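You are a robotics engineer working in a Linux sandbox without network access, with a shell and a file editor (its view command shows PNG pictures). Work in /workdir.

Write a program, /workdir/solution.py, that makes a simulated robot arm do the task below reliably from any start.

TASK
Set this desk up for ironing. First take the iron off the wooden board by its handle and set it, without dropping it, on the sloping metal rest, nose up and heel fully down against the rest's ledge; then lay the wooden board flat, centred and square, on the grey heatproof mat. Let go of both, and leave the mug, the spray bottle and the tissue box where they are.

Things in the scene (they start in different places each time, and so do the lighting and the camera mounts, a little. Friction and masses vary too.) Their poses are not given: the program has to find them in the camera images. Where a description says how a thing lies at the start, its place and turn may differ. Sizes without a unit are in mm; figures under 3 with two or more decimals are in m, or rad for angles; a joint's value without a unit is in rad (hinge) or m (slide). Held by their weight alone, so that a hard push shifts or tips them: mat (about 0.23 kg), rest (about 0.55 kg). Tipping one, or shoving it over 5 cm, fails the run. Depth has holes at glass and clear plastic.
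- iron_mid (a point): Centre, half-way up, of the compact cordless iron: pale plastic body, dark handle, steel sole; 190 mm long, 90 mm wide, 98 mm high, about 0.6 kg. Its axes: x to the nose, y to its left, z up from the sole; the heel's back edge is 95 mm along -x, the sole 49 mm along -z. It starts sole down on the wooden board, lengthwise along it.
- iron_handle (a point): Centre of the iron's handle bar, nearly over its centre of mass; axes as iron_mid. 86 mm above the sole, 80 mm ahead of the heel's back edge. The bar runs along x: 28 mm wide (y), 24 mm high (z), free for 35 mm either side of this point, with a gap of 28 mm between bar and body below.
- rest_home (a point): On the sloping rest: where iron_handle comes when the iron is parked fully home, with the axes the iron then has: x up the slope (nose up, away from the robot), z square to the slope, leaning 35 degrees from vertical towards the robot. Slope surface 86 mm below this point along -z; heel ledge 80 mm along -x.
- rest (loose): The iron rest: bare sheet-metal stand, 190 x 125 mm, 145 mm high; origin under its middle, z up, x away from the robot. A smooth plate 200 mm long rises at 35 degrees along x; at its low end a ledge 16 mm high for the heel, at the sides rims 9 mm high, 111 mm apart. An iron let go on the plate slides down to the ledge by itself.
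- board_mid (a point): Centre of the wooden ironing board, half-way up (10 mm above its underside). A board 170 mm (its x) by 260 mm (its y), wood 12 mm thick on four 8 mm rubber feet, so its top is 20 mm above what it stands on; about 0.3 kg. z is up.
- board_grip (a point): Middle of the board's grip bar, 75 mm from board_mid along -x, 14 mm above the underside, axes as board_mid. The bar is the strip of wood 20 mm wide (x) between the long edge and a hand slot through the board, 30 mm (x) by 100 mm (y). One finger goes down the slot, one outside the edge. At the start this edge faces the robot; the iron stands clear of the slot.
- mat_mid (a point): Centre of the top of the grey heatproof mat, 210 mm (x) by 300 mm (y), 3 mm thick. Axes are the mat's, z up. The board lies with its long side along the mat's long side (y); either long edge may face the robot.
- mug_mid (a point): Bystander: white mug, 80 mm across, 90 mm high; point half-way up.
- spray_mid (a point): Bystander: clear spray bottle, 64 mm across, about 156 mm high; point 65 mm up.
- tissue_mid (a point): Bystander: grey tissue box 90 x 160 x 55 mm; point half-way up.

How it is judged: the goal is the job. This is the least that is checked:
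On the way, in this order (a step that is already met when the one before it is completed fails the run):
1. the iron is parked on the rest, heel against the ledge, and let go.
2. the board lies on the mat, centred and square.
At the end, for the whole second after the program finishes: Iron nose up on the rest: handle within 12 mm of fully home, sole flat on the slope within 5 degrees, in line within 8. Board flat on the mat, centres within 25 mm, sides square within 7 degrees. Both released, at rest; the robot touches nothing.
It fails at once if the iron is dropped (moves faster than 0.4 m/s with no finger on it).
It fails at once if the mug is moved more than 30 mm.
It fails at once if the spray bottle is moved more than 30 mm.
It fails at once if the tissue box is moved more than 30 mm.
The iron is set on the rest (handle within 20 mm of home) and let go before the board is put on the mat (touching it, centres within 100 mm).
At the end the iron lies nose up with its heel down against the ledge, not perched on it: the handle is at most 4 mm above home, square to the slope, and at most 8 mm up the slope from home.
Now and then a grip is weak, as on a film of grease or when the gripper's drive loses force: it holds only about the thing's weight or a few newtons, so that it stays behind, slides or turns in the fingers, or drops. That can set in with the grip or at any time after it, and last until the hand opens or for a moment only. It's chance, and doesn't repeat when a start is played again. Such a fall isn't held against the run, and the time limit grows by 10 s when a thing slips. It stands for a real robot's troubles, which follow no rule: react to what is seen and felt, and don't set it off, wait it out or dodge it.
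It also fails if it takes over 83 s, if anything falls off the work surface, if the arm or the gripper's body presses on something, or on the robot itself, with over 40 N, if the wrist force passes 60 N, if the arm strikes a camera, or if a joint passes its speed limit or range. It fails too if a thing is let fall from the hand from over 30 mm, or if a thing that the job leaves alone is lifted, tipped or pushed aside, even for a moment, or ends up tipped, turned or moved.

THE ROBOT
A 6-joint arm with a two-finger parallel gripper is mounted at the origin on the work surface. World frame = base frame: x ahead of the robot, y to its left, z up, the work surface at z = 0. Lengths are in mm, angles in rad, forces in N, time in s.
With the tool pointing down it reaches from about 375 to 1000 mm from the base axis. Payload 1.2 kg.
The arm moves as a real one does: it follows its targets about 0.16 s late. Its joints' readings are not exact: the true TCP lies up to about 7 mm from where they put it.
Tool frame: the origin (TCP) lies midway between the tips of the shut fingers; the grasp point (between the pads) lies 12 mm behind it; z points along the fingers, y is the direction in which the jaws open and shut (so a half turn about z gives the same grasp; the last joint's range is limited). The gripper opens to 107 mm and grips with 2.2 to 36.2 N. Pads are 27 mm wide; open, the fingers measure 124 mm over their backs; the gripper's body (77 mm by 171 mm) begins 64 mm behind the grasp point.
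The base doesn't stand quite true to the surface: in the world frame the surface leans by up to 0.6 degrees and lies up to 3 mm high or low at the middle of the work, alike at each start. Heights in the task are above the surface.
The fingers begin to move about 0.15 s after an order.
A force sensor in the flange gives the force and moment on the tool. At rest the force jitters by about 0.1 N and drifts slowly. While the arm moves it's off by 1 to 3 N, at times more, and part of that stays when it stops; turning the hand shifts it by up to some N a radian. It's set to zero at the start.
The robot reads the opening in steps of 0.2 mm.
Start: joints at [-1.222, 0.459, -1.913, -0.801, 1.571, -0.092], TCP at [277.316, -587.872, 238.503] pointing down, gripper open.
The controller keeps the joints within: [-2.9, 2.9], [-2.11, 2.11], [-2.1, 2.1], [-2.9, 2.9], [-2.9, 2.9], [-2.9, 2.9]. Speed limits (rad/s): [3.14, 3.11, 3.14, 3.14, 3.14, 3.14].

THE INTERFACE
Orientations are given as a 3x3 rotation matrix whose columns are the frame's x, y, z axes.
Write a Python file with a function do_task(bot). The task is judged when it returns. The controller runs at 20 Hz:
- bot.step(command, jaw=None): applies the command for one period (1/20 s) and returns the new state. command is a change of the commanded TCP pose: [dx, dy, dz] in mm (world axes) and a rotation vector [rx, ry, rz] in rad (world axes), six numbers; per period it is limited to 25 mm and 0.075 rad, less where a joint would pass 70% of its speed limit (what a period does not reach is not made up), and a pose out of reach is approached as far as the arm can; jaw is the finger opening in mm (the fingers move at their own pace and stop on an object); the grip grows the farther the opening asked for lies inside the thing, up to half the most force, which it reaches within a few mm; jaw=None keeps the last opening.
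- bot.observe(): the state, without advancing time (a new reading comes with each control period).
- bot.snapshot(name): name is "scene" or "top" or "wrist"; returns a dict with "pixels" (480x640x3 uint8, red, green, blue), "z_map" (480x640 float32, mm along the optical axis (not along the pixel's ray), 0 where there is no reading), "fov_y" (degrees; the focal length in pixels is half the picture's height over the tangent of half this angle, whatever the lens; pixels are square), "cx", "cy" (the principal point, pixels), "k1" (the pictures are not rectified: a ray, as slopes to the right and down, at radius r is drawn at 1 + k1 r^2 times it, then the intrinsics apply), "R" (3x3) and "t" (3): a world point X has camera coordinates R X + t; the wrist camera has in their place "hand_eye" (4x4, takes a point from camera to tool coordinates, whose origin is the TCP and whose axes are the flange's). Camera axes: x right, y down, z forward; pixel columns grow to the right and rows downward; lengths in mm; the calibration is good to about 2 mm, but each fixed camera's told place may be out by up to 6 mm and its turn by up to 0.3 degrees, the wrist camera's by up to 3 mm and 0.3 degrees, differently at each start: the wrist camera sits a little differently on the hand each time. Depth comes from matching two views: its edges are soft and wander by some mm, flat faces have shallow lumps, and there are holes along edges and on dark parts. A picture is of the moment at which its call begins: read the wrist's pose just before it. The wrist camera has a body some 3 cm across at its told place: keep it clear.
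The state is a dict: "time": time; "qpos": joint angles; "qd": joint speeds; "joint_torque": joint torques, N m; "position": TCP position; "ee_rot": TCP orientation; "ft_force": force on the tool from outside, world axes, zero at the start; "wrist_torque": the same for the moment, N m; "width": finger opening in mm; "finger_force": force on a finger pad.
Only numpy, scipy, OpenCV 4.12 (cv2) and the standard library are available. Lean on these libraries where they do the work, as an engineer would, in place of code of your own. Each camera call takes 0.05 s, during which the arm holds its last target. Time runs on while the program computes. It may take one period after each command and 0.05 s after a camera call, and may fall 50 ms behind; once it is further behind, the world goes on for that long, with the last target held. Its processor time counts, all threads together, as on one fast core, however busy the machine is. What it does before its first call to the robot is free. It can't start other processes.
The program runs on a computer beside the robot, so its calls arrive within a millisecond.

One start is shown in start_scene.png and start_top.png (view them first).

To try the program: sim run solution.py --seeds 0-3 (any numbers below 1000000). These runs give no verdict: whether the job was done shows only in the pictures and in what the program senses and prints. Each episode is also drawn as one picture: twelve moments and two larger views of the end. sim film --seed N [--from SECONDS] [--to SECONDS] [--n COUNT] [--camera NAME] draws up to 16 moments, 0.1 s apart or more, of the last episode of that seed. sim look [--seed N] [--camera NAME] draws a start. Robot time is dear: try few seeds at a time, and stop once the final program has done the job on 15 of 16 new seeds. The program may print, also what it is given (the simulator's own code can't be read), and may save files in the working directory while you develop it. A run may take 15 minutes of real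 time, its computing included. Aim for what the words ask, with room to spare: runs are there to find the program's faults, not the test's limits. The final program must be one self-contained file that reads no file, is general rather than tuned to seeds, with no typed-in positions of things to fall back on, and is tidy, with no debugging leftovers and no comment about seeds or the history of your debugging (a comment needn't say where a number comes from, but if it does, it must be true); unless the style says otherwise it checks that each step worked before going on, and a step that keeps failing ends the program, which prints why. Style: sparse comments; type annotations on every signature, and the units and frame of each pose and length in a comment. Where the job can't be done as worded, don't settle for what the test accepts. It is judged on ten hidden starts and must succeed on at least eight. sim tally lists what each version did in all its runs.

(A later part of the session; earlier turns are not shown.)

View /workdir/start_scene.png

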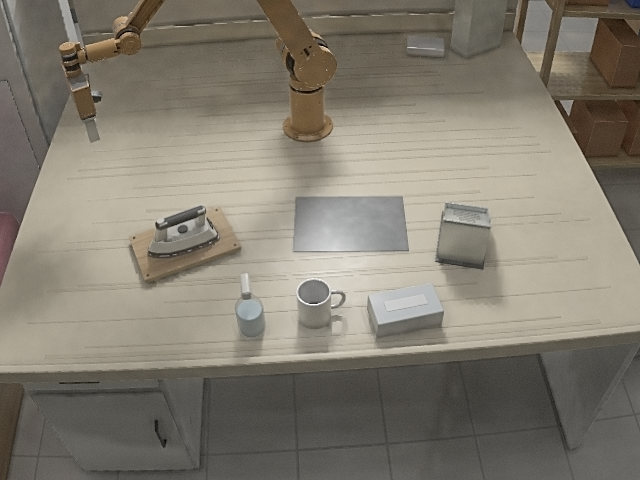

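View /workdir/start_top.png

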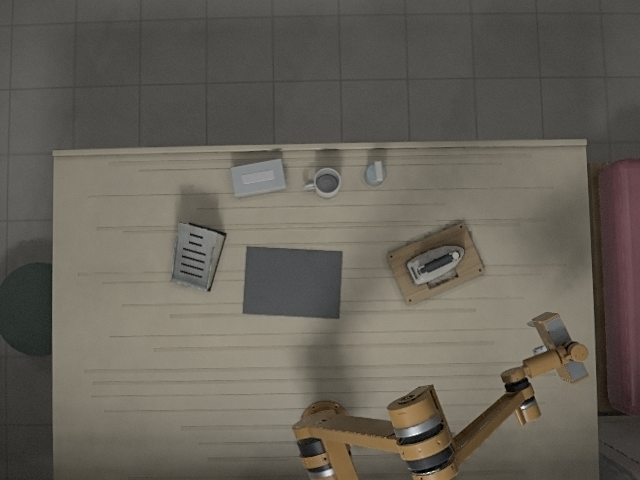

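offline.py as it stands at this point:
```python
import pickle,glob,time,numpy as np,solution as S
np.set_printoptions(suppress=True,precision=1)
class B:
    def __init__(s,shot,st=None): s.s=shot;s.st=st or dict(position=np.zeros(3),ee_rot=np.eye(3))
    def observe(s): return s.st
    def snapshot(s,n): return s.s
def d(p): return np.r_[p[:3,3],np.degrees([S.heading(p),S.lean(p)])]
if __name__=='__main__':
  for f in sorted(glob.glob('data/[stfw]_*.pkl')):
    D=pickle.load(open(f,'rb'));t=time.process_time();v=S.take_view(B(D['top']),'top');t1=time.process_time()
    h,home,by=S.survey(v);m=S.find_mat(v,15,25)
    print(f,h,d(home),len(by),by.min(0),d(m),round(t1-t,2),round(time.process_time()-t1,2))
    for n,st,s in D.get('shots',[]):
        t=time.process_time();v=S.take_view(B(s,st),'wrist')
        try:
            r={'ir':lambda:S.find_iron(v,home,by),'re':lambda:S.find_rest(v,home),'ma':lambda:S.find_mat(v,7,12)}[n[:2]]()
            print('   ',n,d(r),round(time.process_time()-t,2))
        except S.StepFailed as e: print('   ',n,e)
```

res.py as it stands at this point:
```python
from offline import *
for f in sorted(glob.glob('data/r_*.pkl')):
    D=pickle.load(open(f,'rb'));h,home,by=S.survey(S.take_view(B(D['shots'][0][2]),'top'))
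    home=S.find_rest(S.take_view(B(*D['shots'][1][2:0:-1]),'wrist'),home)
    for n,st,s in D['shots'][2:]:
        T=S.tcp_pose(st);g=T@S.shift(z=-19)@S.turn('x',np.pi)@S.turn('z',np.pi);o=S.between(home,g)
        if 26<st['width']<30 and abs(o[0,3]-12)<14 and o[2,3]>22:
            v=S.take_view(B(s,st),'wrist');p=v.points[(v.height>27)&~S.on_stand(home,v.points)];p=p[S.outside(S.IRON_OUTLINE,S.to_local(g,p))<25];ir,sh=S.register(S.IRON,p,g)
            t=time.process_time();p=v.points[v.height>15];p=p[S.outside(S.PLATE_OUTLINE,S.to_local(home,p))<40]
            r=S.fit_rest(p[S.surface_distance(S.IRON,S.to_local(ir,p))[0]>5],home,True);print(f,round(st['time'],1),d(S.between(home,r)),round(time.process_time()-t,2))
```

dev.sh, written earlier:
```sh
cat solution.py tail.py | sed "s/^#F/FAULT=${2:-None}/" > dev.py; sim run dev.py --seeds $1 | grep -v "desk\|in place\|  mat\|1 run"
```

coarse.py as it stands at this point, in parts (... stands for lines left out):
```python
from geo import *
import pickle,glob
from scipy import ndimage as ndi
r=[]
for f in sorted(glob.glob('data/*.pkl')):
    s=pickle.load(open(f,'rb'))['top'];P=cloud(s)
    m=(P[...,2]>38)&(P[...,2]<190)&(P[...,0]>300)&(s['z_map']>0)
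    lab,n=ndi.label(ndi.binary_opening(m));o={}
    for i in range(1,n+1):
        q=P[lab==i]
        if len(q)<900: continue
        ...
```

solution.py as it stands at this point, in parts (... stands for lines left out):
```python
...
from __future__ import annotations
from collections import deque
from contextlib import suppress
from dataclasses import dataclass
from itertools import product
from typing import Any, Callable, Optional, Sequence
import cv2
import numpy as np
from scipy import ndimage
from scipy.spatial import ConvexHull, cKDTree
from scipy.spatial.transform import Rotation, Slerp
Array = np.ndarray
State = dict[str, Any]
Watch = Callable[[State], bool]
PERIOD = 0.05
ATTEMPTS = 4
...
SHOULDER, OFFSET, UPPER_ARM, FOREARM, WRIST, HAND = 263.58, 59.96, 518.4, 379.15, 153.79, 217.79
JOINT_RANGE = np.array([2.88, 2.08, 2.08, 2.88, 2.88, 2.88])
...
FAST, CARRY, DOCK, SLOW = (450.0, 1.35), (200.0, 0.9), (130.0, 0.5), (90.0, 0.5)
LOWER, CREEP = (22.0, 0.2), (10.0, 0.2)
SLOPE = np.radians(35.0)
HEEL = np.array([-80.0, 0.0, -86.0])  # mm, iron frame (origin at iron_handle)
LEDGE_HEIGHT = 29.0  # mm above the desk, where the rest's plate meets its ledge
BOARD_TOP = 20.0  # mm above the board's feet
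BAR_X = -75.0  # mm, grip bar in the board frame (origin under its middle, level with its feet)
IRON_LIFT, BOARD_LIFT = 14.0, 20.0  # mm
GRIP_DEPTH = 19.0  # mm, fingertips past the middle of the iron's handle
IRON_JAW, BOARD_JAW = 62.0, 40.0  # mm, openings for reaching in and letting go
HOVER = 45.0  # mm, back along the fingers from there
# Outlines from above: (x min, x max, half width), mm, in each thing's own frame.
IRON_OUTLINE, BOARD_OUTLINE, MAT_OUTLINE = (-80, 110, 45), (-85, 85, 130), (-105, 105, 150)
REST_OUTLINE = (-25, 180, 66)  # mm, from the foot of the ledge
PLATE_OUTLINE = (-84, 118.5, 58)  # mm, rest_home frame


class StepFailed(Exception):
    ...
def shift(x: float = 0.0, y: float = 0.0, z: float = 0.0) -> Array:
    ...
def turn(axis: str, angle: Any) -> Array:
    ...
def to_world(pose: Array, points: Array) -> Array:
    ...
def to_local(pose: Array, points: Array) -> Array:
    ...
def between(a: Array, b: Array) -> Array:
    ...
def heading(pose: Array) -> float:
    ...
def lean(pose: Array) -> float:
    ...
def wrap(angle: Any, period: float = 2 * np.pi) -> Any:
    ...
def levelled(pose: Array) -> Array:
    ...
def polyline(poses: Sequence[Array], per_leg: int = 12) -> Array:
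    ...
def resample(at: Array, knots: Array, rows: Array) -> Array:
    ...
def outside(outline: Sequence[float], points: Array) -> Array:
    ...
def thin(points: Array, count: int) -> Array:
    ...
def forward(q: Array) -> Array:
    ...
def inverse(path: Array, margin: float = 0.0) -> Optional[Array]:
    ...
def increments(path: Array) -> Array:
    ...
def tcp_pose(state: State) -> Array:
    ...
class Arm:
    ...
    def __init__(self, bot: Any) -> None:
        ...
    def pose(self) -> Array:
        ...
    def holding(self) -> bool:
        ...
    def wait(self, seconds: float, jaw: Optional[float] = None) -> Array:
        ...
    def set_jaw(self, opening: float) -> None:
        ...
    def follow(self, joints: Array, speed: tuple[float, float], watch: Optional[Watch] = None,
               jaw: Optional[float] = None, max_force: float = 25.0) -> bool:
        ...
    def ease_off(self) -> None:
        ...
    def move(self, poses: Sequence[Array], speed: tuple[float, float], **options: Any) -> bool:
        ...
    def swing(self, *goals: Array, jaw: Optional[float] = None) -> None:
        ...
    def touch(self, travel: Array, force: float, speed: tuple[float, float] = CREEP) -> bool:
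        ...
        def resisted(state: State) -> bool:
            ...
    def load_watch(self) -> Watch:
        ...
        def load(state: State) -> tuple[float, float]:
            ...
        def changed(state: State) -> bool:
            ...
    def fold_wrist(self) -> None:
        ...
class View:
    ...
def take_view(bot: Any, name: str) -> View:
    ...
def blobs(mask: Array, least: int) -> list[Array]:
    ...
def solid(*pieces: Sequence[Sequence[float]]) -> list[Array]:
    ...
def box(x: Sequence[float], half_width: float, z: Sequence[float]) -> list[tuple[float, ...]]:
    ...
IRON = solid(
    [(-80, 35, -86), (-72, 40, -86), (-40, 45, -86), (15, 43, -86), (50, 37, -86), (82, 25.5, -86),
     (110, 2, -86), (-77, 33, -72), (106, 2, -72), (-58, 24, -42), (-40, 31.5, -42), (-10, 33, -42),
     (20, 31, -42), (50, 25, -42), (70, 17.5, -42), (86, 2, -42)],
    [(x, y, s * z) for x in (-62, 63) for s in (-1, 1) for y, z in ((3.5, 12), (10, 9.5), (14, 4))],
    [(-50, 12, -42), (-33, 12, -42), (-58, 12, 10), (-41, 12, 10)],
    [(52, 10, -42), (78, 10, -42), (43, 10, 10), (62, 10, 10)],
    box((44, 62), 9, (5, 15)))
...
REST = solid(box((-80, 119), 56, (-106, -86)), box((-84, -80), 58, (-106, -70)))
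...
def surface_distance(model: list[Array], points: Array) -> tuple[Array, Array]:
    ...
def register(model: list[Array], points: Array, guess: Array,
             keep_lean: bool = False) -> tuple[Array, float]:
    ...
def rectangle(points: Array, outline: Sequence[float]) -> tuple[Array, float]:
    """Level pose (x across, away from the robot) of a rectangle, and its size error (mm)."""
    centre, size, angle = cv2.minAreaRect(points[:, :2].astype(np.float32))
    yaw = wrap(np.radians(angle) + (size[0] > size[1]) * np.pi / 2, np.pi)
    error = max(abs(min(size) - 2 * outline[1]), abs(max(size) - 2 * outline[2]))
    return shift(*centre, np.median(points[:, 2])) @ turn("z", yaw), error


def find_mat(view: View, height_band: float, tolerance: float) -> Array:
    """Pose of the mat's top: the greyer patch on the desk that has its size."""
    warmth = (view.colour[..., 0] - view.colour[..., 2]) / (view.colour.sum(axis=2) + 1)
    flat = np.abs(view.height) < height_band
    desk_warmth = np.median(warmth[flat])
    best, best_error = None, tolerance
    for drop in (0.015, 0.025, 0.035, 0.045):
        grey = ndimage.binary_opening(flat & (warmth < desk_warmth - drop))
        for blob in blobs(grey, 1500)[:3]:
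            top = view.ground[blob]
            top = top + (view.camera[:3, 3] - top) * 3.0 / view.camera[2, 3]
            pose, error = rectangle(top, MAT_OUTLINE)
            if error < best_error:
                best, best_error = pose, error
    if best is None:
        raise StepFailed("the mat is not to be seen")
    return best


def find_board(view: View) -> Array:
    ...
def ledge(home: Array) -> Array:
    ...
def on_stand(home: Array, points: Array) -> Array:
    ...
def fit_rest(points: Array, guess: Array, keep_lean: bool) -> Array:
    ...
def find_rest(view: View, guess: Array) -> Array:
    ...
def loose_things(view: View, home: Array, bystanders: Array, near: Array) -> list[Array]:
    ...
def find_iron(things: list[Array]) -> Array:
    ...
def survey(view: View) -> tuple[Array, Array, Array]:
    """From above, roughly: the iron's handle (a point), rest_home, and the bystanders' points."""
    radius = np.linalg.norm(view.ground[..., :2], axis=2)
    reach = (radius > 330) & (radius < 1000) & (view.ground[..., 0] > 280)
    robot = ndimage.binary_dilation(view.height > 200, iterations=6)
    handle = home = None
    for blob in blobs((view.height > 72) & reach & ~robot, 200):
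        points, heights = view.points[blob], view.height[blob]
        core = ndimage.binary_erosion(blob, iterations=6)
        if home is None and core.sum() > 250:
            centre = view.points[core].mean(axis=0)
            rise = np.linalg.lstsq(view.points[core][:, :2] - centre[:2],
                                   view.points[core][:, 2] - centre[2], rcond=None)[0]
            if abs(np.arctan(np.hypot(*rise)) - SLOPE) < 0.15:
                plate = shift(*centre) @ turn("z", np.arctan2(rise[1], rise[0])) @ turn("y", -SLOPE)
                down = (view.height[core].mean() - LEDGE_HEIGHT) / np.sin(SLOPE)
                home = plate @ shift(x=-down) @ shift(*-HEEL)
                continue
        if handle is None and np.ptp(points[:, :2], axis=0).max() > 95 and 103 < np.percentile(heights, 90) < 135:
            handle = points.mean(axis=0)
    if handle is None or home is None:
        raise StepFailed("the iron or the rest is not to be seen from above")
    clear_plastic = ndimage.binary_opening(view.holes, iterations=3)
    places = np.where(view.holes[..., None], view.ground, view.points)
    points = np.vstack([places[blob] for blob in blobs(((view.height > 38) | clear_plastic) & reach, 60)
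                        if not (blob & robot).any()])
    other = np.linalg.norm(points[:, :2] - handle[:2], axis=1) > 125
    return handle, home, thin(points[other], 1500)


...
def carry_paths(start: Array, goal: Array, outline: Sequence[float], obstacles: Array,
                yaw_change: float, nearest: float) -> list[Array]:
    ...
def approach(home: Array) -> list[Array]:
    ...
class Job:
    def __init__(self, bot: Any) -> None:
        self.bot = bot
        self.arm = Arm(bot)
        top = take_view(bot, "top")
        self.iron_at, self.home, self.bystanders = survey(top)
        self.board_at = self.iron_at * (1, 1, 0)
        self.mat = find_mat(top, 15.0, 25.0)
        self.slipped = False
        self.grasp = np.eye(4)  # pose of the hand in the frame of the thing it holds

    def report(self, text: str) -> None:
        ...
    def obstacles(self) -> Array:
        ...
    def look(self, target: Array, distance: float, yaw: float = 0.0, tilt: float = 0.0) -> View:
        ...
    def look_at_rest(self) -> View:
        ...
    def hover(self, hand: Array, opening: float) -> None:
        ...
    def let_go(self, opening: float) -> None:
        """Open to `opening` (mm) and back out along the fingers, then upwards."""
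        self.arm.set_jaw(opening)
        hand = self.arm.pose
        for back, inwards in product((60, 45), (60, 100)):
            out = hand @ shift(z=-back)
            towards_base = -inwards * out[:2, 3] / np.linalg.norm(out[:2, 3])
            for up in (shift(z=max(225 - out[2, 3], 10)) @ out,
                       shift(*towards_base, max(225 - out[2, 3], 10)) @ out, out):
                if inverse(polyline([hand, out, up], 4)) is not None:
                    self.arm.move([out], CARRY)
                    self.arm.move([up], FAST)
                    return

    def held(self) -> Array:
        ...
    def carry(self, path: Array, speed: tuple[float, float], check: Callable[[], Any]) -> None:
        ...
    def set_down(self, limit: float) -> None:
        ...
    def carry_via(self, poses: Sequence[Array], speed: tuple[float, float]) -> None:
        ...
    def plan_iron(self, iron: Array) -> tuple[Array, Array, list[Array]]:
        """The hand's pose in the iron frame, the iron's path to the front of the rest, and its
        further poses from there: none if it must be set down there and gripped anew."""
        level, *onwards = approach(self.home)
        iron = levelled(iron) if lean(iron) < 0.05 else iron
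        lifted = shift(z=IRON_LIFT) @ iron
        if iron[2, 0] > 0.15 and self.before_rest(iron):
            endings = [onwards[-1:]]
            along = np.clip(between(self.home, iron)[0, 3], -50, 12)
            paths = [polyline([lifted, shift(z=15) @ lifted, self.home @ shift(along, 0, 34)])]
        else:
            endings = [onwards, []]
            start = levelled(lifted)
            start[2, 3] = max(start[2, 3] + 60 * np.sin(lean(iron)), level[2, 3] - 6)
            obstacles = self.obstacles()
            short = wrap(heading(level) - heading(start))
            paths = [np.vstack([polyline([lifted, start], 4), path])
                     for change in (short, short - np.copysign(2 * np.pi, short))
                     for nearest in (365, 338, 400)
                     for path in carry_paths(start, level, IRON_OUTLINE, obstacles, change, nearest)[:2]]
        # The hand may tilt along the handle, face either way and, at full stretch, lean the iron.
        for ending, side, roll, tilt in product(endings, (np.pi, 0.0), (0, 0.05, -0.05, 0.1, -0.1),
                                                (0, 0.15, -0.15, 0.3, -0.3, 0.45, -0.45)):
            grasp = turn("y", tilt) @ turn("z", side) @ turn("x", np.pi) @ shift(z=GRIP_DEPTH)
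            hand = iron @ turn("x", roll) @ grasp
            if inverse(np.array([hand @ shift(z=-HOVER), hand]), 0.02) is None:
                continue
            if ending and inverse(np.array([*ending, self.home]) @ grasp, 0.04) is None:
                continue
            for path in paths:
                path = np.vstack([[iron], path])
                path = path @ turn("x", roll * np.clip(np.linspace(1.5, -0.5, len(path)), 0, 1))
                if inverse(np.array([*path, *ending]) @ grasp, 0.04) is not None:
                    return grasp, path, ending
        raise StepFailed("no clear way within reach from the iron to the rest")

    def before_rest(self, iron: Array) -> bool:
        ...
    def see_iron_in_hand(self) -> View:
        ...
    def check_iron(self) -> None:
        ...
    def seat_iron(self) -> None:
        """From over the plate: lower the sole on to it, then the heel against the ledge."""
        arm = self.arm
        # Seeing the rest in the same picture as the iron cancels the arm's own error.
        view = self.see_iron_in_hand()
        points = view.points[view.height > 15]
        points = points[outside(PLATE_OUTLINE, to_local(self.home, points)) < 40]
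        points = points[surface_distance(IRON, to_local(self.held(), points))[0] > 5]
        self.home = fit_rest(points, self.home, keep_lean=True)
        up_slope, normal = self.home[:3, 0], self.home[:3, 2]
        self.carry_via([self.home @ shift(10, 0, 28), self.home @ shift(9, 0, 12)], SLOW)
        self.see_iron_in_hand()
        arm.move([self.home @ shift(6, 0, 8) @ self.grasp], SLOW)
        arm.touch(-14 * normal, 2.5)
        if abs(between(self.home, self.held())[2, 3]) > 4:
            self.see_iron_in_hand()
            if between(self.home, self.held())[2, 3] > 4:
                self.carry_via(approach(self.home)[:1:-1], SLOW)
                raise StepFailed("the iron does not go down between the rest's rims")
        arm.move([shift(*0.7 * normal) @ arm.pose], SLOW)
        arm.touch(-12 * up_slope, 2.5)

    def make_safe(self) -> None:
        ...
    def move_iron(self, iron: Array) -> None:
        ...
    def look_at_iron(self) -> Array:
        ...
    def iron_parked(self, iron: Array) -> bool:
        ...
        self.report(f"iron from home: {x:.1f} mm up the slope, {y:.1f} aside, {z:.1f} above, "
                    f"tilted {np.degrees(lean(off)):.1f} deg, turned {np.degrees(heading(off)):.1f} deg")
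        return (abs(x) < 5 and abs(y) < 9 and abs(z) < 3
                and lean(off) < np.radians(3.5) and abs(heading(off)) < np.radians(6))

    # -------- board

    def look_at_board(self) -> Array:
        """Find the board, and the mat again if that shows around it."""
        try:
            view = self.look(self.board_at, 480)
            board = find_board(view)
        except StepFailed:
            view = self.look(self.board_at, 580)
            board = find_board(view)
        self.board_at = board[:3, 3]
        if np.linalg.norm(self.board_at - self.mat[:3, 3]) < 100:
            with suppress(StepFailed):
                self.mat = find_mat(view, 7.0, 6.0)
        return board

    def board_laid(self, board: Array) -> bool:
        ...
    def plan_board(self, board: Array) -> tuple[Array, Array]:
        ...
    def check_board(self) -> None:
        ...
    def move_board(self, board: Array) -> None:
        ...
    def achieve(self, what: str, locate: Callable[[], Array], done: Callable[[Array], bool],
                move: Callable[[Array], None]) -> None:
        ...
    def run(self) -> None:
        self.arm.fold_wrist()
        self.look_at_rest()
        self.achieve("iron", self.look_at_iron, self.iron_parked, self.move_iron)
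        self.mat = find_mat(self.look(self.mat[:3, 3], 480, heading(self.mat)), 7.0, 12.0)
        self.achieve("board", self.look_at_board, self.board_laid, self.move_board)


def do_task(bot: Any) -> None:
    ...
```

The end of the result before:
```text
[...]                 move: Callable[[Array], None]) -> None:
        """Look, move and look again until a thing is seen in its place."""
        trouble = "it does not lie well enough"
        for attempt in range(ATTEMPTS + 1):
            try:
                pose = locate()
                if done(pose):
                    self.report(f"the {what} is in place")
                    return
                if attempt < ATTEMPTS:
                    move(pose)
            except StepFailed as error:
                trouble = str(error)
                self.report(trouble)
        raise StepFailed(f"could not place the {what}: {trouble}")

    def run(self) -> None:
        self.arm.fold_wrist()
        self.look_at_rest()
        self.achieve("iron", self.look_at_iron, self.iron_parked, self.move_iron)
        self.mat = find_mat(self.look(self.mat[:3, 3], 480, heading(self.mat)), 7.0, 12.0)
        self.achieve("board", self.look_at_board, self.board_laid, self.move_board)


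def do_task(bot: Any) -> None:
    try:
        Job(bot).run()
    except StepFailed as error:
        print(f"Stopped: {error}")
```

```bash
cd /workdir; python3 - <<'E'
s=open('solution.py').read()
def rep(a,b,new):
    global s
    i=s.index(a);j=s.index(b,i);s=s[:i]+new+s[j:]
def sub(a,b):
    global s
    assert a in s,a
    s=s.replace(a,b)
rep("    warmth = (view","            top = view.ground",'''    brightness = view.colour.sum(axis=2) + 1
    warmth = (view.colour[..., 0] - view.colour[..., 2]) / brightness
    flat = np.abs(view.height) < height_band
    desk_warmth = np.median(warmth[flat])
    no_glare = flat & (brightness < np.median(brightness[flat]))
    best, best_error = None, tolerance
    for area, drop in product((flat, no_glare), (0.015, 0.025, 0.035, 0.045)):
        grey = ndimage.binary_opening(area & (warmth < desk_warmth - drop))
        for blob in blobs(grey, 1500)[:3]:
''')
sub("def find_mat(view: View, height_band: float, tolerance: float) -> Array:\n    \"\"\"Pose of the mat's top: the greyer patch on the desk that has its size.\"\"\"","def find_mat(view: View, height_band: float, tolerance: float) -> Array:\n    \"\"\"Pose of the mat's top: the grey patch within `height_band` (mm) of the desk that has its\n    size to within `tolerance` (mm).\"\"\"")
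sub('''        self.mat = find_mat(self.look(self.mat[:3, 3], 480, heading(self.mat)), 7.0, 12.0)
''','''        self.look_at_mat()
''')
sub('''    def look_at_board(''','''    def look_at_mat(self) -> None:
        centre, yaw = self.mat[:3, 3], heading(self.mat)
        try:
            self.mat = find_mat(self.look(centre, 480, yaw), 7.0, 12.0)
        except StepFailed:
            self.mat = find_mat(self.look(centre, 580, yaw, tilt=0.3), 7.0, 18.0)

    def look_at_board(''')
sub('''            if ending and inverse(np.array([*ending, self.home]) @ grasp, 0.04) is None:
''','''            parked = self.home @ grasp
            if ending and inverse(np.array([parked @ shift(z=-HOVER), parked]), 0.04) is None:
''')
sub('''                self.carry_via(approach(self.home)[:1:-1], SLOW)
''','''                *_, before, over = approach(self.home)
                self.carry_via([over, before], SLOW)
''')
sub('''IRON_JAW, BOARD_JAW = 62.0, 40.0  # mm, openings for reaching in and letting go
HOVER = 45.0  # mm, back along the fingers from there
''','''HOVER = 45.0  # mm, back along the fingers from that grip
IRON_JAW, BOARD_JAW = 62.0, 40.0  # mm, openings for reaching in and letting go
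''')
rep("        for back, inwards in product","    def held",'''        for back, inwards in product((60, HOVER), (0, 60, 100)):  # mm
            out = hand @ shift(z=-back)
            towards_base = -inwards * out[:2, 3] / np.linalg.norm(out[:2, 3])
            up = shift(*towards_base, max(225 - out[2, 3], 10)) @ out
            if inverse(polyline([hand, out, up], 8)) is not None:
                self.arm.move([out], CARRY)
                self.arm.move([up], FAST)
                return
        self.arm.move([hand @ shift(z=-HOVER)], CARRY)

''')
sub("        self.iron_at, self.home, self.bystanders = survey(top)\n","        # Latest estimates, world frame: home and mat are poses, the others points (mm).\n        self.iron_at, self.home, self.bystanders = survey(top)\n")
sub('''        if handle is None and np.ptp(points[:, :2], axis=0).max() > 95 and 103 < np.percentile(heights, 90) < 135:
''','''        length = np.ptp(points[:, :2], axis=0).max()
        if handle is None and length > 95 and 103 < np.percentile(heights, 90) < 135:
''')
open('solution.py','w').write(s)
E
sed -n 348,625p solution.py; OMP_NUM_THREADS=1 python3 plan.py; cat > res.py <<'E'
from offline import *
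n=0;L=[]
for f in sorted(glob.glob('data/*.pkl')):
    D=pickle.load(open(f,'rb'));v=S.take_view(B(D['top'] if 'top' in D else D['shots'][0][2]),'top');h,home,by=S.survey(v);S.find_mat(v,15,25);n+=1
    for b in S.blobs(v.height>72,200):
        if np.linalg.norm(v.points[b].mean(0)-h)<25: L.append((np.ptp(v.points[b][:,:2],axis=0).max(),np.percentile(v.height[b],90),b.sum(),S.ndimage.binary_erosion(b,iterations=6).sum()))
print(n,np.min(L,0),np.max(L,0))
E
python3 res.py
```

```text

def box(x: Sequence[float], half_width: float, z: Sequence[float]) -> list[tuple[float, ...]]:
    return list(product(x, [half_width], z))


# Corners in mm, iron frame: body, handle bar, rear post, front post, button.
IRON = solid(
    [(-80, 35, -86), (-72, 40, -86), (-40, 45, -86), (15, 43, -86), (50, 37, -86), (82, 25.5, -86),
     (110, 2, -86), (-77, 33, -72), (106, 2, -72), (-58, 24, -42), (-40, 31.5, -42), (-10, 33, -42),
     (20, 31, -42), (50, 25, -42), (70, 17.5, -42), (86, 2, -42)],
    [(x, y, s * z) for x in (-62, 63) for s in (-1, 1) for y, z in ((3.5, 12), (10, 9.5), (14, 4))],
    [(-50, 12, -42), (-33, 12, -42), (-58, 12, 10), (-41, 12, 10)],
    [(52, 10, -42), (78, 10, -42), (43, 10, 10), (62, 10, 10)],
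    box((44, 62), 9, (5, 15)))
# Corners in mm, rest_home frame: plate, ledge; then the two rims.
REST = solid(box((-80, 119), 56, (-106, -86)), box((-84, -80), 58, (-106, -70)))
REST += [ConvexHull(list(product((-80, 70), (side * 55.5, side * 58), (-106, -77)))).equations
         for side in (-1, 1)]


def surface_distance(model: list[Array], points: Array) -> tuple[Array, Array]:
    """Signed distance (mm) and face normal for points in the model's frame."""
    faces = np.array([planes[(points @ planes[:, :3].T + planes[:, 3]).argmax(axis=1)]
                      for planes in model])
    distances = (faces[..., :3] * points).sum(axis=2) + faces[..., 3]
    nearest = distances.argmin(axis=0), np.arange(len(points))
    return distances[nearest], faces[nearest][:, :3]


def register(model: list[Array], points: Array, guess: Array,
             keep_lean: bool = False) -> tuple[Array, float]:
    """Pose of a model fitted to points, and the share of the points that lie on it."""
    if len(points) < 150:
        return guess, 0.0
    pose, points = guess, thin(points, 1500)
    for scale, count in zip(np.geomspace(10.0, 1.0, 24), np.repeat((500, 1500), (18, 6))):
        local = to_local(pose, points[:count])
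        distance, normals = surface_distance(model, local)
        weight = 1 / np.hypot(1, distance / scale)
        arms = np.cross(local, normals) / 60
        if keep_lean:
            arms = np.outer(arms @ pose[2, :3], pose[2, :3])
        jacobian = np.hstack([normals, arms]) * weight[:, None]
        step = np.linalg.solve(jacobian.T @ jacobian + np.eye(6), jacobian.T @ (distance * weight))
        correction = shift(*step[:3])
        correction[:3, :3] = Rotation.from_rotvec(step[3:] / 60).as_matrix()
        pose = pose @ correction
    return pose, float(np.mean(np.abs(distance) < 3.0))


def rectangle(points: Array, outline: Sequence[float]) -> tuple[Array, float]:
    """Level pose (x across, away from the robot) of a rectangle, and its size error (mm)."""
    centre, size, angle = cv2.minAreaRect(points[:, :2].astype(np.float32))
    yaw = wrap(np.radians(angle) + (size[0] > size[1]) * np.pi / 2, np.pi)
    error = max(abs(min(size) - 2 * outline[1]), abs(max(size) - 2 * outline[2]))
    return shift(*centre, np.median(points[:, 2])) @ turn("z", yaw), error


def find_mat(view: View, height_band: float, tolerance: float) -> Array:
    """Pose of the mat's top: the grey patch within `height_band` (mm) of the desk that has its
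    size to within `tolerance` (mm)."""
    brightness = view.colour.sum(axis=2) + 1
    warmth = (view.colour[..., 0] - view.colour[..., 2]) / brightness
    flat = np.abs(view.height) < height_band
    desk_warmth = np.median(warmth[flat])
    no_glare = flat & (brightness < np.median(brightness[flat]))
    best, best_error = None, tolerance
    for area, drop in product((flat, no_glare), (0.015, 0.025, 0.035, 0.045)):
        grey = ndimage.binary_opening(area & (warmth < desk_warmth - drop))
        for blob in blobs(grey, 1500)[:3]:
            top = view.ground[blob]
            top = top + (view.camera[:3, 3] - top) * 3.0 / view.camera[2, 3]
            pose, error = rectangle(top, MAT_OUTLINE)
            if error < best_error:
                best, best_error = pose, error
    if best is None:
        raise StepFailed("the mat is not to be seen")
    return best


def find_board(view: View) -> Array:
    """Pose of the board lying flat, its slot on the -x side."""
    tall = ndimage.binary_dilation(view.height > BOARD_TOP + 12, iterations=4)
    top = ndimage.binary_opening((np.abs(view.height - BOARD_TOP - 1.5) < 5.5) & ~tall)
    for blob in blobs(top, 3000):
        points = view.points[blob]
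        pose, error = rectangle(points, BOARD_OUTLINE)
        if error < 12:
            local = to_local(pose, points)
            near, far = (np.sum(outside((x - 8, x + 8, 40), local) == 0) for x in (-50, 50))
            return pose @ turn("z", np.pi * (near > far)) @ shift(z=-BOARD_TOP)
    raise StepFailed("the board is not to be seen lying flat")


def ledge(home: Array) -> Array:
    """Level pose of the middle of the corner between the rest's plate and its ledge."""
    return levelled(home @ shift(*HEEL))


def on_stand(home: Array, points: Array) -> Array:
    """Which points belong to the rest."""
    low = to_local(home, points)[..., 2] < HEEL[2] + 20
    return low & (outside(REST_OUTLINE, to_local(ledge(home), points)) < 6)


def fit_rest(points: Array, guess: Array, keep_lean: bool) -> Array:
    """The pose rest_home."""
    for yaw in (0.0, 0.3, -0.3):
        home = shift(*guess[:3, 3]) @ turn("z", yaw) @ shift(*-guess[:3, 3]) @ guess
        for margin, below, above in ((40, 18, 14), (15, 6, 10), (6, 4, 18)):  # mm
            local = to_local(home, points)
            near = outside(PLATE_OUTLINE, local) < margin
            near &= (local[:, 2] > HEEL[2] - below) & (local[:, 2] < HEEL[2] + above)
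            home, share = register(REST, points[near], home, keep_lean)
        if share > 0.55 and abs(lean(home) - SLOPE) < 0.03:
            return home
    raise StepFailed("the rest is not to be seen standing")


def find_rest(view: View, guess: Array) -> Array:
    """The pose rest_home, from a view of the whole rest."""
    points = view.points[view.height > 15]
    home = fit_rest(points, guess, keep_lean=False)
    # The ledge is too thin to fix the place along the slope from afar; the plate's top edge does.
    local = to_local(home, points)
    top = local[(outside((60, 135, 50), local) == 0) & (np.abs(local[:, 2] - HEEL[2]) < 2.5), 0]
    return home @ shift(x=np.percentile(top, 99.7) - PLATE_OUTLINE[1]) if len(top) > 100 else home


def loose_things(view: View, home: Array, bystanders: Array, near: Array) -> list[Array]:
    """Points of each tall thing around `near` that is neither the rest nor a bystander."""
    mask = (view.height > BOARD_TOP + 7) & ~on_stand(home, view.points)
    mask &= np.linalg.norm(view.points - near, axis=2) < 400
    gaps = cKDTree(bystanders[:, :2]).query(view.points[mask][:, :2], distance_upper_bound=18)[0]
    mask[mask] = np.isinf(gaps)
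    return [view.points[blob & mask] for blob in blobs(ndimage.binary_closing(mask, iterations=3), 100)]


def find_iron(things: list[Array]) -> Array:
    """Pose of the iron, standing on or leaning on anything."""
    best, best_share = None, 0.7
    for points in things[:2]:
        sample = thin(points, 1000)
        along = np.linalg.svd(sample - sample.mean(axis=0), full_matrices=False)[2][0]
        if np.ptp(points @ along) < 120:
            continue
        for x in (along, -along):
            upright = turn("z", np.arctan2(x[1], x[0])) @ turn("y", -np.arcsin(x[2]))
            local = to_local(upright, points)
            handle = local[local[:, 2] > np.percentile(local[:, 2], 97) - 15].mean(axis=0)
            pose, share = register(IRON, points, upright @ shift(*handle) @ shift(z=-10))
            if share > best_share:
                best, best_share = pose, share
    if best is None or lean(best) > 1.0:
        raise StepFailed("the iron is not to be seen with its handle up")
    return best


def survey(view: View) -> tuple[Array, Array, Array]:
    """From above, roughly: the iron's handle (a point), rest_home, and the bystanders' points."""
    radius = np.linalg.norm(view.ground[..., :2], axis=2)
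    reach = (radius > 330) & (radius < 1000) & (view.ground[..., 0] > 280)
    robot = ndimage.binary_dilation(view.height > 200, iterations=6)
    handle = home = None
    for blob in blobs((view.height > 72) & reach & ~robot, 200):
        points, heights = view.points[blob], view.height[blob]
        core = ndimage.binary_erosion(blob, iterations=6)
        if home is None and core.sum() > 250:
            centre = view.points[core].mean(axis=0)
            rise = np.linalg.lstsq(view.points[core][:, :2] - centre[:2],
                                   view.points[core][:, 2] - centre[2], rcond=None)[0]
            if abs(np.arctan(np.hypot(*rise)) - SLOPE) < 0.15:
                plate = shift(*centre) @ turn("z", np.arctan2(rise[1], rise[0])) @ turn("y", -SLOPE)
                down = (view.height[core].mean() - LEDGE_HEIGHT) / np.sin(SLOPE)
                home = plate @ shift(x=-down) @ shift(*-HEEL)
                continue
        length = np.ptp(points[:, :2], axis=0).max()
        if handle is None and length > 95 and 103 < np.percentile(heights, 90) < 135:
            handle = points.mean(axis=0)
    if handle is None or home is None:
        raise StepFailed("the iron or the rest is not to be seen from above")
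    clear_plastic = ndimage.binary_opening(view.holes, iterations=3)
    places = np.where(view.holes[..., None], view.ground, view.points)
    points = np.vstack([places[blob] for blob in blobs(((view.height > 38) | clear_plastic) & reach, 60)
                        if not (blob & robot).any()])
    other = np.linalg.norm(points[:, :2] - handle[:2], axis=1) > 125
    return handle, home, thin(points[other], 1500)


# ---------------------------------------------------------------- planning

def carry_paths(start: Array, goal: Array, outline: Sequence[float], obstacles: Array,
                yaw_change: float, nearest: float) -> list[Array]:
    """Level paths of a thing that keep clear of the obstacle points and stay `nearest` (mm)
    from the base axis, the best first."""
    a, b = start[:3, 3], goal[:3, 3]
    nearest = min(nearest, np.hypot(*a[:2]), np.hypot(*b[:2]))
    s = np.r_[0, 0.5, np.linspace(1, 2, 40), 2.5, 3]
    scored = []
    for back, front in product((0, 40, 80, 130, 190), (0, 30, 60, 100)):  # mm drawn back at each end
        places = resample(s, np.arange(4), np.array([a, a - (back, 0, 0), b - (front, 0, 0), b]))
        places[:, :2] *= np.maximum(nearest / np.linalg.norm(places[:, :2], axis=1), 1)[:, None]
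        path = turn("z", heading(start) + yaw_change * np.clip(s - 1, 0, 1))
        path[:, :3, 3] = places
        gaps = outside(outline, (obstacles - path[:, None, :3, 3]) @ path[:, :3, :3])
        given, least = np.minimum(gaps[0], gaps[-1]), gaps.min(axis=0)
        if (least >= np.minimum(given - 2, 15)).all():
            scored.append((20 * (np.minimum(given, 40) - least).max() + back + front, path))
    return [path for _, path in sorted(scored, key=lambda item: item[0])]


def approach(home: Array) -> list[Array]:
    """Iron poses: level before the rest, partly tilted there, before the ledge, and over the plate."""
    level = ledge(home) @ shift(-240, 0, BOARD_TOP + IRON_LIFT - LEDGE_HEIGHT) @ shift(*-HEEL)
    tilted = ledge(home) @ shift(-175, 0, -4) @ turn("y", -0.6 * SLOPE) @ shift(*-HEEL)
    return [level, tilted, home @ shift(-50, 0, 30), home @ shift(12, 0, 30)]


# ---------------------------------------------------------------- the job

class Job:
    def __init__(self, bot: Any) -> None:
        self.bot = bot
        self.arm = Arm(bot)
        top = take_view(bot, "top")
        # Latest estimates, world frame: home and mat are poses, the others points (mm).
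        self.iron_at, self.home, self.bystanders = survey(top)
        self.board_at = self.iron_at * (1, 1, 0)
        self.mat = find_mat(top, 15.0, 25.0)
        self.slipped = False
        self.grasp = np.eye(4)  # pose of the hand in the frame of the thing it holds

    def report(self, text: str) -> None:
        print(f"{self.arm.state['time']:5.1f} s  {text}")

    def obstacles(self) -> Array:
        """Points on the bystanders and around the rest."""
        stand = np.array(list(product(np.linspace(-25, 175, 14), np.linspace(-63, 63, 8), [0])))
        return np.vstack([thin(self.bystanders, 380), to_world(ledge(self.home), stand)])

    def look(self, target: Array, distance: float, yaw: float = 0.0, tilt: float = 0.0) -> View:
        """View a point from `distance` (mm), facing `yaw`, the hand tilted outwards as needed."""
        azimuth = np.arctan2(target[1], target[0])
        for angle in np.arange(tilt, 0.8, 0.1):
            outwards = turn("z", azimuth) @ turn("y", -angle) @ turn("z", -azimuth)
            hand = outwards @ turn("z", yaw + np.pi) @ turn("x", np.pi)
            aim = np.array([80, 0, -159]) + distance * np.array([-0.23, 0, 0.973])  # mm, tool frame
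            q = inverse((shift(*target) @ hand @ shift(*-aim))[None])
            if q is not None and q[0, 3] < 2.75:
                self.arm.swing(q[0], jaw=107.0)
                self.arm.wait(0.4)
                return take_view(self.bot, "wrist")
        raise StepFailed("no place to look from")

    def look_at_rest(self) -> View:
        view = self.look(to_world(self.home, np.array([15, 0, -75])), 380, heading(self.home), 0.2)
        self.home = find_rest(view, self.home)
        apart = outside(REST_OUTLINE, to_local(ledge(self.home), self.bystanders)) > 25
        self.bystanders = self.bystanders[apart]
        return view

    def hover(self, hand: Array, opening: float) -> None:
        """Come down to a TCP pose from above, with the fingers `opening` (mm) apart."""
        goals = [inverse(pose[None]) for pose in (shift(z=max(180 - hand[2, 3], 50)) @ hand, hand)]
        self.arm.swing(*(q[0] for q in goals if q is not None), jaw=opening)
        self.arm.wait(0.2)

    def let_go(self, opening: float) -> None:
        """Open to `opening` (mm) and back out along the fingers, then upwards."""
        self.arm.set_jaw(opening)
        hand = self.arm.pose
        for back, inwards in product((60, HOVER), (0, 60, 100)):  # mm
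            out = hand @ shift(z=-back)
            towards_base = -inwards * out[:2, 3] / np.linalg.norm(out[:2, 3])
            up = shift(*towards_base, max(225 - out[2, 3], 10)) @ out
            if inverse(polyline([hand, out, up], 8)) is not None:
                self.arm.move([out], CARRY)
                self.arm.move([up], FAST)
Counter({(3, -1.0, 0.0): 217, (3, -0.99, 0.0): 54, (3, -1.0, 0.05): 8, (3, -0.96, 0.0): 6, (3, -1.0, 0.1): 4, (3, 1.0, 0.0): 4, (0, 1.0, 0.0): 2, (3, 0.99, 0.0): 2, (3, -0.99, 0.05): 2, (3, -0.99, 0.1): 1}) [121.6 140.5 185. ]
43 [105.5 115.4 456.    0. ] [149.1 120.3 624.   93. ]
```

```bash
cd /workdir; sed -i 's/length > 95 and/length > 85 and/; s/- SLOPE) < 0.15:/- SLOPE) < 0.25:/' solution.py; python3 res.py; sim run solution.py --seeds 100-107 | grep -v "drawn"
```

```text
43 [105.5 115.4 456.    0. ] [149.1 120.3 624.   93. ]
seed 100: ran (46.99 s, 0.54 s of it while the program computed)
  peaks (forces smoothed over 0.04 s; joint_speed as a share of its limit): {'wrist_N': 5.94, 'joint_speed': 0.43}
  printed:
      8.5 s  iron from home: -103.7 mm up the slope, 850.8 aside, 24.9 above, tilted 35.9 deg, turned -76.9 deg
     27.8 s  iron from home: 2.2 mm up the slope, 0.0 aside, -0.1 above, tilted 0.6 deg, turned -0.0 deg
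     27.8 s  the iron is in place
     31.2 s  board from the mat's centre: 453.7 mm, turned 7.4 deg
     45.6 s  board from the mat's centre: 5.7 mm, turned -0.0 deg
     45.6 s  the board is in place
seed 101: ran (48.08 s, 0.28 s of it while the program computed)
  peaks (forces smoothed over 0.04 s; joint_speed as a share of its limit): {'wrist_N': 8.43, 'joint_speed': 0.47}
  printed:
      9.3 s  iron from home: -11.7 mm up the slope, -795.5 aside, -45.7 above, tilted 36.6 deg, turned -100.0 deg
     28.7 s  iron from home: 1.7 mm up the slope, 0.2 aside, -0.1 above, tilted 0.7 deg, turned 0.2 deg
     28.7 s  the iron is in place
     32.0 s  board from the mat's centre: 495.7 mm, turned -4.6 deg
     46.7 s  board from the mat's centre: 4.2 mm, turned -0.3 deg
     46.7 s  the board is in place
seed 102: ran (46.16 s, 0.41 s of it while the program computed)
  peaks (forces smoothed over 0.04 s; joint_speed as a share of its limit): {'wrist_N': 8.39, 'joint_speed': 0.43}
  printed:
      9.1 s  iron from home: 63.9 mm up the slope, -638.4 aside, -94.9 above, tilted 36.5 deg, turned -78.3 deg
     28.1 s  iron from home: 1.4 mm up the slope, -0.1 aside, -0.3 above, tilted 0.9 deg, turned 0.3 deg
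     28.1 s  the iron is in place
     31.0 s  board from the mat's centre: 333.6 mm, turned 5.9 deg
     44.8 s  board from the mat's centre: 1.7 mm, turned -0.0 deg
     44.8 s  the board is in place
seed 103: ran (46.47 s, 0.27 s of it while the program computed)
  peaks (forces smoothed over 0.04 s; joint_speed as a share of its limit): {'wrist_N': 9.16, 'joint_speed': 0.44}
  printed:
      8.3 s  iron from home: 96.9 mm up the slope, 759.1 aside, -115.2 above, tilted 35.9 deg, turned -92.7 deg
     27.8 s  iron from home: 2.2 mm up the slope, 1.3 aside, -0.1 above, tilted 0.9 deg, turned -0.2 deg
     27.8 s  the iron is in place
     31.0 s  board from the mat's centre: 333.8 mm, turned 4.0 deg
     45.1 s  board from the mat's centre: 5.1 mm, turned -0.4 deg
     45.1 s  the board is in place
seed 104: ran (45.13 s, 0.28 s of it while the program computed)
  peaks (forces smoothed over 0.04 s; joint_speed as a share of its limit): {'wrist_N': 8.38, 'joint_speed': 0.43}
  printed:
      7.8 s  iron from home: 113.8 mm up the slope, 634.6 aside, -126.7 above, tilted 35.8 deg, turned 78.6 deg
     27.0 s  iron from home: 2.3 mm up the slope, 0.7 aside, -0.1 above, tilted 0.6 deg, turned -0.1 deg
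     27.0 s  the iron is in place
     29.9 s  board from the mat's centre: 314.4 mm, turned -1.3 deg
     43.8 s  board from the mat's centre: 3.9 mm, turned 0.0 deg
     43.8 s  the board is in place
seed 105: ran (45.84 s, 0.34 s of it while the program computed)
  peaks (forces smoothed over 0.04 s; joint_speed as a share of its limit): {'wrist_N': 7.02, 'joint_speed': 0.54}
  printed:
      8.9 s  iron from home: 10.9 mm up the slope, -708.0 aside, -64.6 above, tilted 36.6 deg, turned -100.1 deg
     28.3 s  iron from home: 1.4 mm up the slope, 0.1 aside, -0.1 above, tilted 0.6 deg, turned 0.3 deg
     28.3 s  the iron is in place
     31.4 s  board from the mat's centre: 316.4 mm, turned -2.4 deg
     42.6 s  the board slid or turned in the fingers
     44.5 s  board from the mat's centre: 2.7 mm, turned -0.0 deg
     44.5 s  the board is in place
seed 106: ran (45.87 s, 0.37 s of it while the program computed)
  peaks (forces smoothed over 0.04 s; joint_speed as a share of its limit): {'wrist_N': 6.09, 'joint_speed': 0.43}
  printed:
      7.9 s  iron from home: -50.6 mm up the slope, 752.6 aside, -6.1 above, tilted 35.9 deg, turned -81.6 deg
     27.0 s  iron from home: 2.1 mm up the slope, 0.3 aside, 0.0 above, tilted 0.6 deg, turned -0.5 deg
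     27.0 s  the iron is in place
     30.1 s  board from the mat's centre: 384.3 mm, turned -6.8 deg
     44.5 s  board from the mat's centre: 4.3 mm, turned 0.7 deg
     44.5 s  the board is in place
seed 107: ran (45.47 s, 0.32 s of it while the program computed)
  peaks (forces smoothed over 0.04 s; joint_speed as a share of its limit): {'wrist_N': 10.11, 'joint_speed': 0.44}
  printed:
      8.7 s  iron from home: 104.8 mm up the slope, -570.5 aside, -126.0 above, tilted 36.4 deg, turned -71.5 deg
     27.6 s  iron from home: 2.0 mm up the slope, 0.2 aside, -0.0 above, tilted 0.9 deg, turned 0.1 deg
     27.6 s  the iron is in place
     30.5 s  board from the mat's centre: 348.5 mm, turned 15.9 deg
     44.1 s  board from the mat's centre: 1.6 mm, turned -0.2 deg
     44.1 s  the board is in place
8 run
```

```bash
cd /workdir; sim run solution.py --seeds 108-115 | grep -v "drawn\|in place\|printed"; sim tally | tail -8; python3 -c "
import cv2,glob,numpy as np
im=[cv2.putText(cv2.imread(sorted(glob.glob(f'pics/film_*_{s}.png'))[-1])[790:1030,680:1120].copy(),str(s),(5,20),0,.7,(0,255,255),2) for s in range(100,116)]
cv2.imwrite('m.png',np.vstack([np.hstack(im[i:i+4]) for i in range(0,16,4)]))"
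```

View /workdir/m.png

```text
seed 108: ran (45.72 s, 0.32 s of it while the program computed)
  peaks (forces smoothed over 0.04 s; joint_speed as a share of its limit): {'wrist_N': 6.82, 'joint_speed': 0.44}
      8.8 s  iron from home: 87.6 mm up the slope, -596.6 aside, -115.7 above, tilted 36.3 deg, turned -58.9 deg
     27.0 s  iron from home: 2.0 mm up the slope, -0.5 aside, -0.3 above, tilted 0.8 deg, turned 0.0 deg
     29.9 s  board from the mat's centre: 384.9 mm, turned 43.3 deg
     44.4 s  board from the mat's centre: 4.8 mm, turned 0.0 deg
seed 109: ran (45.91 s, 0.46 s of it while the program computed)
  peaks (forces smoothed over 0.04 s; joint_speed as a share of its limit): {'wrist_N': 7.52, 'joint_speed': 0.44}
      8.3 s  iron from home: 32.1 mm up the slope, 784.5 aside, -69.8 above, tilted 35.8 deg, turned -88.4 deg
     27.5 s  iron from home: 1.7 mm up the slope, 1.4 aside, 0.1 above, tilted 0.4 deg, turned -0.5 deg
     30.7 s  board from the mat's centre: 324.4 mm, turned -1.4 deg
     44.6 s  board from the mat's centre: 1.5 mm, turned 0.3 deg
seed 110: ran (46.58 s, 0.58 s of it while the program computed)
  peaks (forces smoothed over 0.04 s; joint_speed as a share of its limit): {'wrist_N': 8.88, 'joint_speed': 0.44}
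      8.3 s  iron from home: -42.9 mm up the slope, 748.5 aside, -12.2 above, tilted 35.7 deg, turned -84.3 deg
     27.4 s  iron from home: 2.5 mm up the slope, 0.5 aside, -0.2 above, tilted 0.6 deg, turned -0.7 deg
     30.6 s  board from the mat's centre: 421.4 mm, turned -1.5 deg
     45.2 s  board from the mat's centre: 2.6 mm, turned 0.0 deg
seed 111: ran (45.42 s, 0.52 s of it while the program computed)
  peaks (forces smoothed over 0.04 s; joint_speed as a share of its limit): {'wrist_N': 7.15, 'joint_speed': 0.44}
      8.0 s  iron from home: 102.2 mm up the slope, 627.7 aside, -113.6 above, tilted 35.7 deg, turned 77.1 deg
     27.4 s  iron from home: 1.8 mm up the slope, 0.7 aside, 0.1 above, tilted 0.6 deg, turned -0.1 deg
     30.3 s  board from the mat's centre: 330.9 mm, turned -18.3 deg
     44.1 s  board from the mat's centre: 2.7 mm, turned 0.4 deg
seed 112: ran (56.65 s, 0.55 s of it while the program computed)
  peaks (forces smoothed over 0.04 s; joint_speed as a share of its limit): {'wrist_N': 6.79, 'joint_speed': 0.43}
      8.1 s  iron from home: 232.1 mm up the slope, 698.3 aside, -204.8 above, tilted 35.5 deg, turned -114.3 deg
     15.4 s  the iron slid or turned in the fingers
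     17.5 s  iron from home: 232.1 mm up the slope, 698.4 aside, -204.7 above, tilted 35.6 deg, turned -114.3 deg
     37.8 s  iron from home: 1.9 mm up the slope, 0.8 aside, -0.0 above, tilted 0.8 deg, turned 0.2 deg
     41.0 s  board from the mat's centre: 363.4 mm, turned -5.9 deg
     55.3 s  board from the mat's centre: 1.6 mm, turned -0.0 deg
seed 113: ran (47.2 s, 0.3 s of it while the program computed)
  peaks (forces smoothed over 0.04 s; joint_speed as a share of its limit): {'wrist_N': 9.9, 'joint_speed': 0.43}
      9.2 s  iron from home: 86.9 mm up the slope, -722.7 aside, -108.3 above, tilted 36.4 deg, turned 111.3 deg
     28.9 s  iron from home: 2.0 mm up the slope, -0.4 aside, -0.0 above, tilted 0.7 deg, turned 0.2 deg
     32.1 s  board from the mat's centre: 351.3 mm, turned 24.2 deg
     45.9 s  board from the mat's centre: 0.6 mm, turned -0.2 deg
seed 114: ran (45.45 s, 0.3 s of it while the program computed)
  peaks (forces smoothed over 0.04 s; joint_speed as a share of its limit): {'wrist_N': 7.44, 'joint_speed': 0.48}
      7.8 s  iron from home: -171.7 mm up the slope, 756.9 aside, 73.5 above, tilted 35.5 deg, turned -67.9 deg
     26.9 s  iron from home: 2.1 mm up the slope, 0.3 aside, 0.1 above, tilted 0.4 deg, turned -0.4 deg
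     30.1 s  board from the mat's centre: 308.2 mm, turned 2.0 deg
     44.1 s  board from the mat's centre: 3.0 mm, turned 0.2 deg
seed 115: ran (57.19 s, 0.39 s of it while the program computed)
  peaks (forces smoothed over 0.04 s; joint_speed as a share of its limit): {'wrist_N': 12.99, 'joint_speed': 0.43}
      8.9 s  iron from home: 157.4 mm up the slope, -603.0 aside, -163.3 above, tilted 36.3 deg, turned -78.7 deg
     28.2 s  iron from home: 1.6 mm up the slope, -0.4 aside, -0.1 above, tilted 1.0 deg, turned 0.4 deg
     31.2 s  board from the mat's centre: 350.6 mm, turned -3.2 deg
     41.2 s  the board slid or turned in the fingers
     43.1 s  board from the mat's centre: 168.9 mm, turned -1.8 deg
     55.8 s  board from the mat's centre: 1.5 mm, turned -0.4 deg
8 run
version 13, dev.py: 1 runs, on seeds 19; peak wrist force 8 N, highest fall 11 mm, largest shift of a thing to be left alone 0 mm
version 14, dev.py: 1 runs, on seeds 20; peak wrist force 9 N, highest fall 0 mm, largest shift of a thing to be left alone 0 mm
version 15, dev.py: 1 runs, on seeds 19; peak wrist force 7 N, highest fall 3 mm, largest shift of a thing to be left alone 0 mm
version 16, dev.py: 1 runs, on seeds 21; peak wrist force 7 N, highest fall 0 mm, largest shift of a thing to be left alone 0 mm
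version 17, dev.py: 1 runs, on seeds 22; peak wrist force 7 N, highest fall 0 mm, largest shift of a thing to be left alone 0 mm
version 18, dev.py: 1 runs, on seeds 23; peak wrist force 7 N, highest fall 0 mm, largest shift of a thing to be left alone 0 mm
version 19, dev.py: 1 runs, on seeds 24; peak wrist force 7 N, highest fall 10 mm, largest shift of a thing to be left alone 0 mm
version 20, solution.py as it stands: 16 runs, on seeds 100-115; peak wrist force 13 N, highest fall 0 mm, largest shift of a thing to be left alone 0 mm
```

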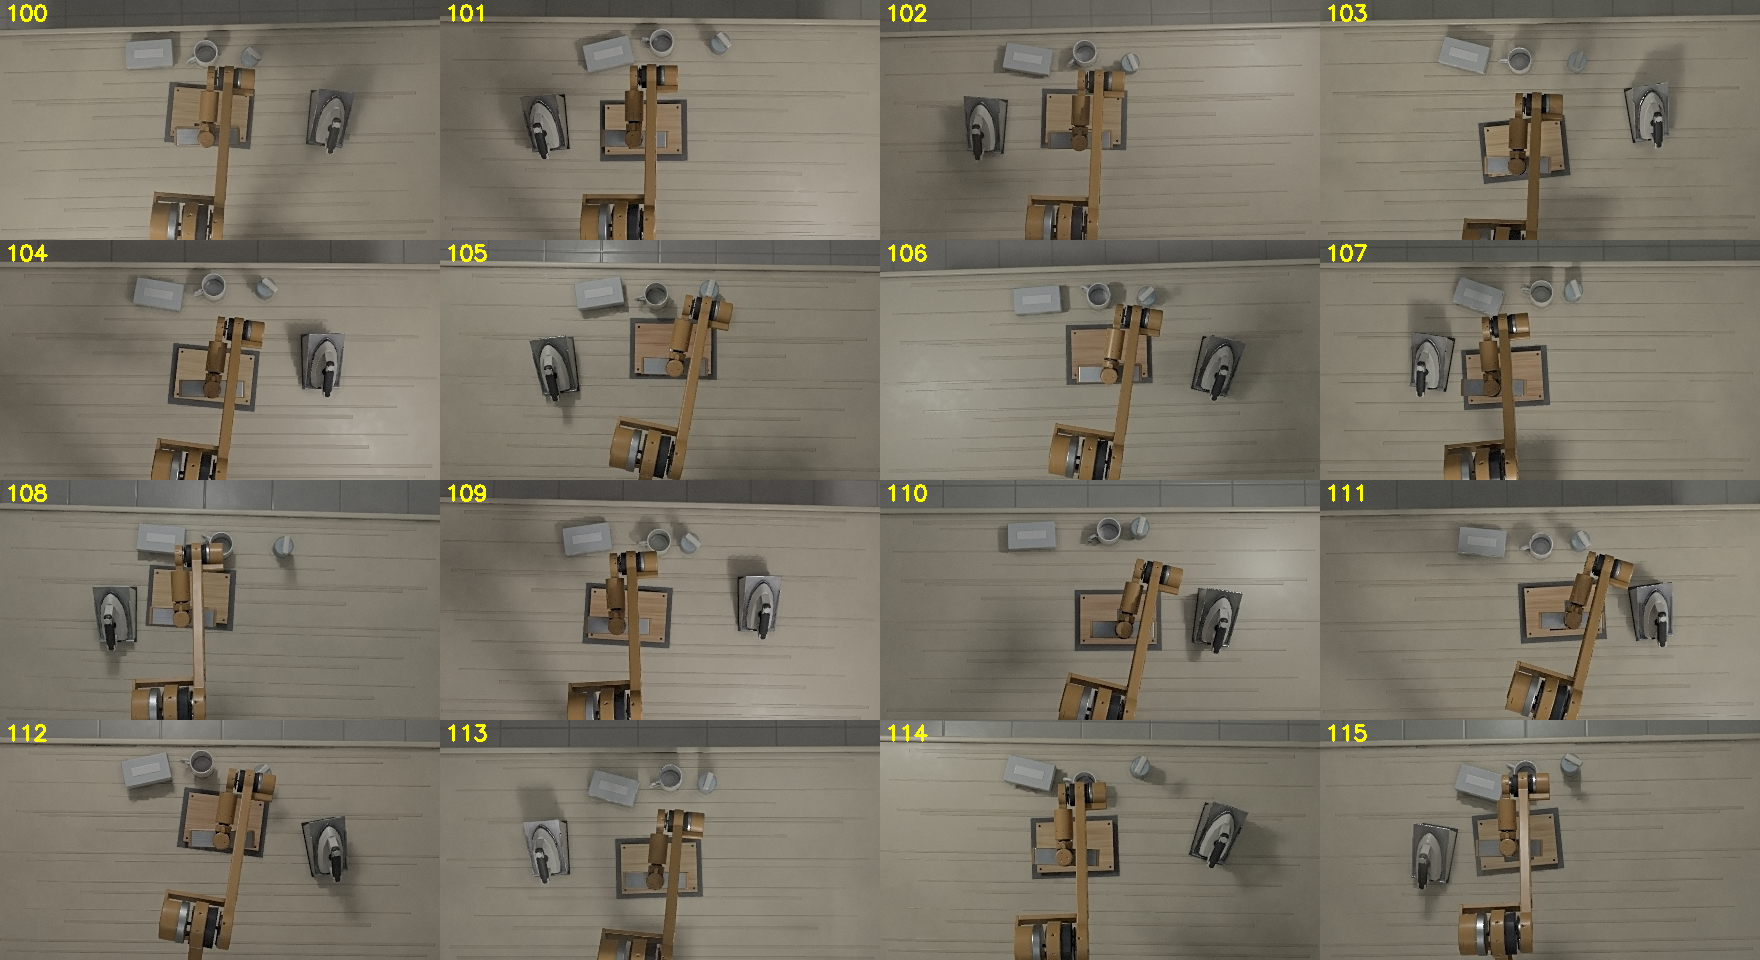

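```bash
cd /workdir; sim tally; rm -rf data __pycache__ cap.py coarse.py dev.py dev.sh geo.py kin.py offline.py plan.py res.py shape.py show.py tail.py m*.png; ls; grep -n -i "seed\|open(" solution.py
```

```text
versions 1-8: 29 runs
version 9, dev.py: 6 runs, on seeds 10-15; peak wrist force 10 N, highest fall 0 mm, largest shift of a thing to be left alone 0 mm
version 10, dev.py: 1 runs, on seeds 16; peak wrist force 10 N, highest fall 0 mm, largest shift of a thing to be left alone 0 mm
version 11, dev.py: 1 runs, on seeds 17; peak wrist force 10 N, highest fall 0 mm, largest shift of a thing to be left alone 0 mm
version 12, dev.py: 1 runs, on seeds 18; peak wrist force 10 N, highest fall 4 mm, largest shift of a thing to be left alone 0 mm
version 13, dev.py: 1 runs, on seeds 19; peak wrist force 8 N, highest fall 11 mm, largest shift of a thing to be left alone 0 mm
version 14, dev.py: 1 runs, on seeds 20; peak wrist force 9 N, highest fall 0 mm, largest shift of a thing to be left alone 0 mm
version 15, dev.py: 1 runs, on seeds 19; peak wrist force 7 N, highest fall 3 mm, largest shift of a thing to be left alone 0 mm
version 16, dev.py: 1 runs, on seeds 21; peak wrist force 7 N, highest fall 0 mm, largest shift of a thing to be left alone 0 mm
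version 17, dev.py: 1 runs, on seeds 22; peak wrist force 7 N, highest fall 0 mm, largest shift of a thing to be left alone 0 mm
version 18, dev.py: 1 runs, on seeds 23; peak wrist force 7 N, highest fall 0 mm, largest shift of a thing to be left alone 0 mm
version 19, dev.py: 1 runs, on seeds 24; peak wrist force 7 N, highest fall 10 mm, largest shift of a thing to be left alone 0 mm
version 20, solution.py as it stands: 16 runs, on seeds 100-115; peak wrist force 13 N, highest fall 0 mm, largest shift of a thing to be left alone 0 mm
pics
solution.py
start_scene.png
start_top.png
```

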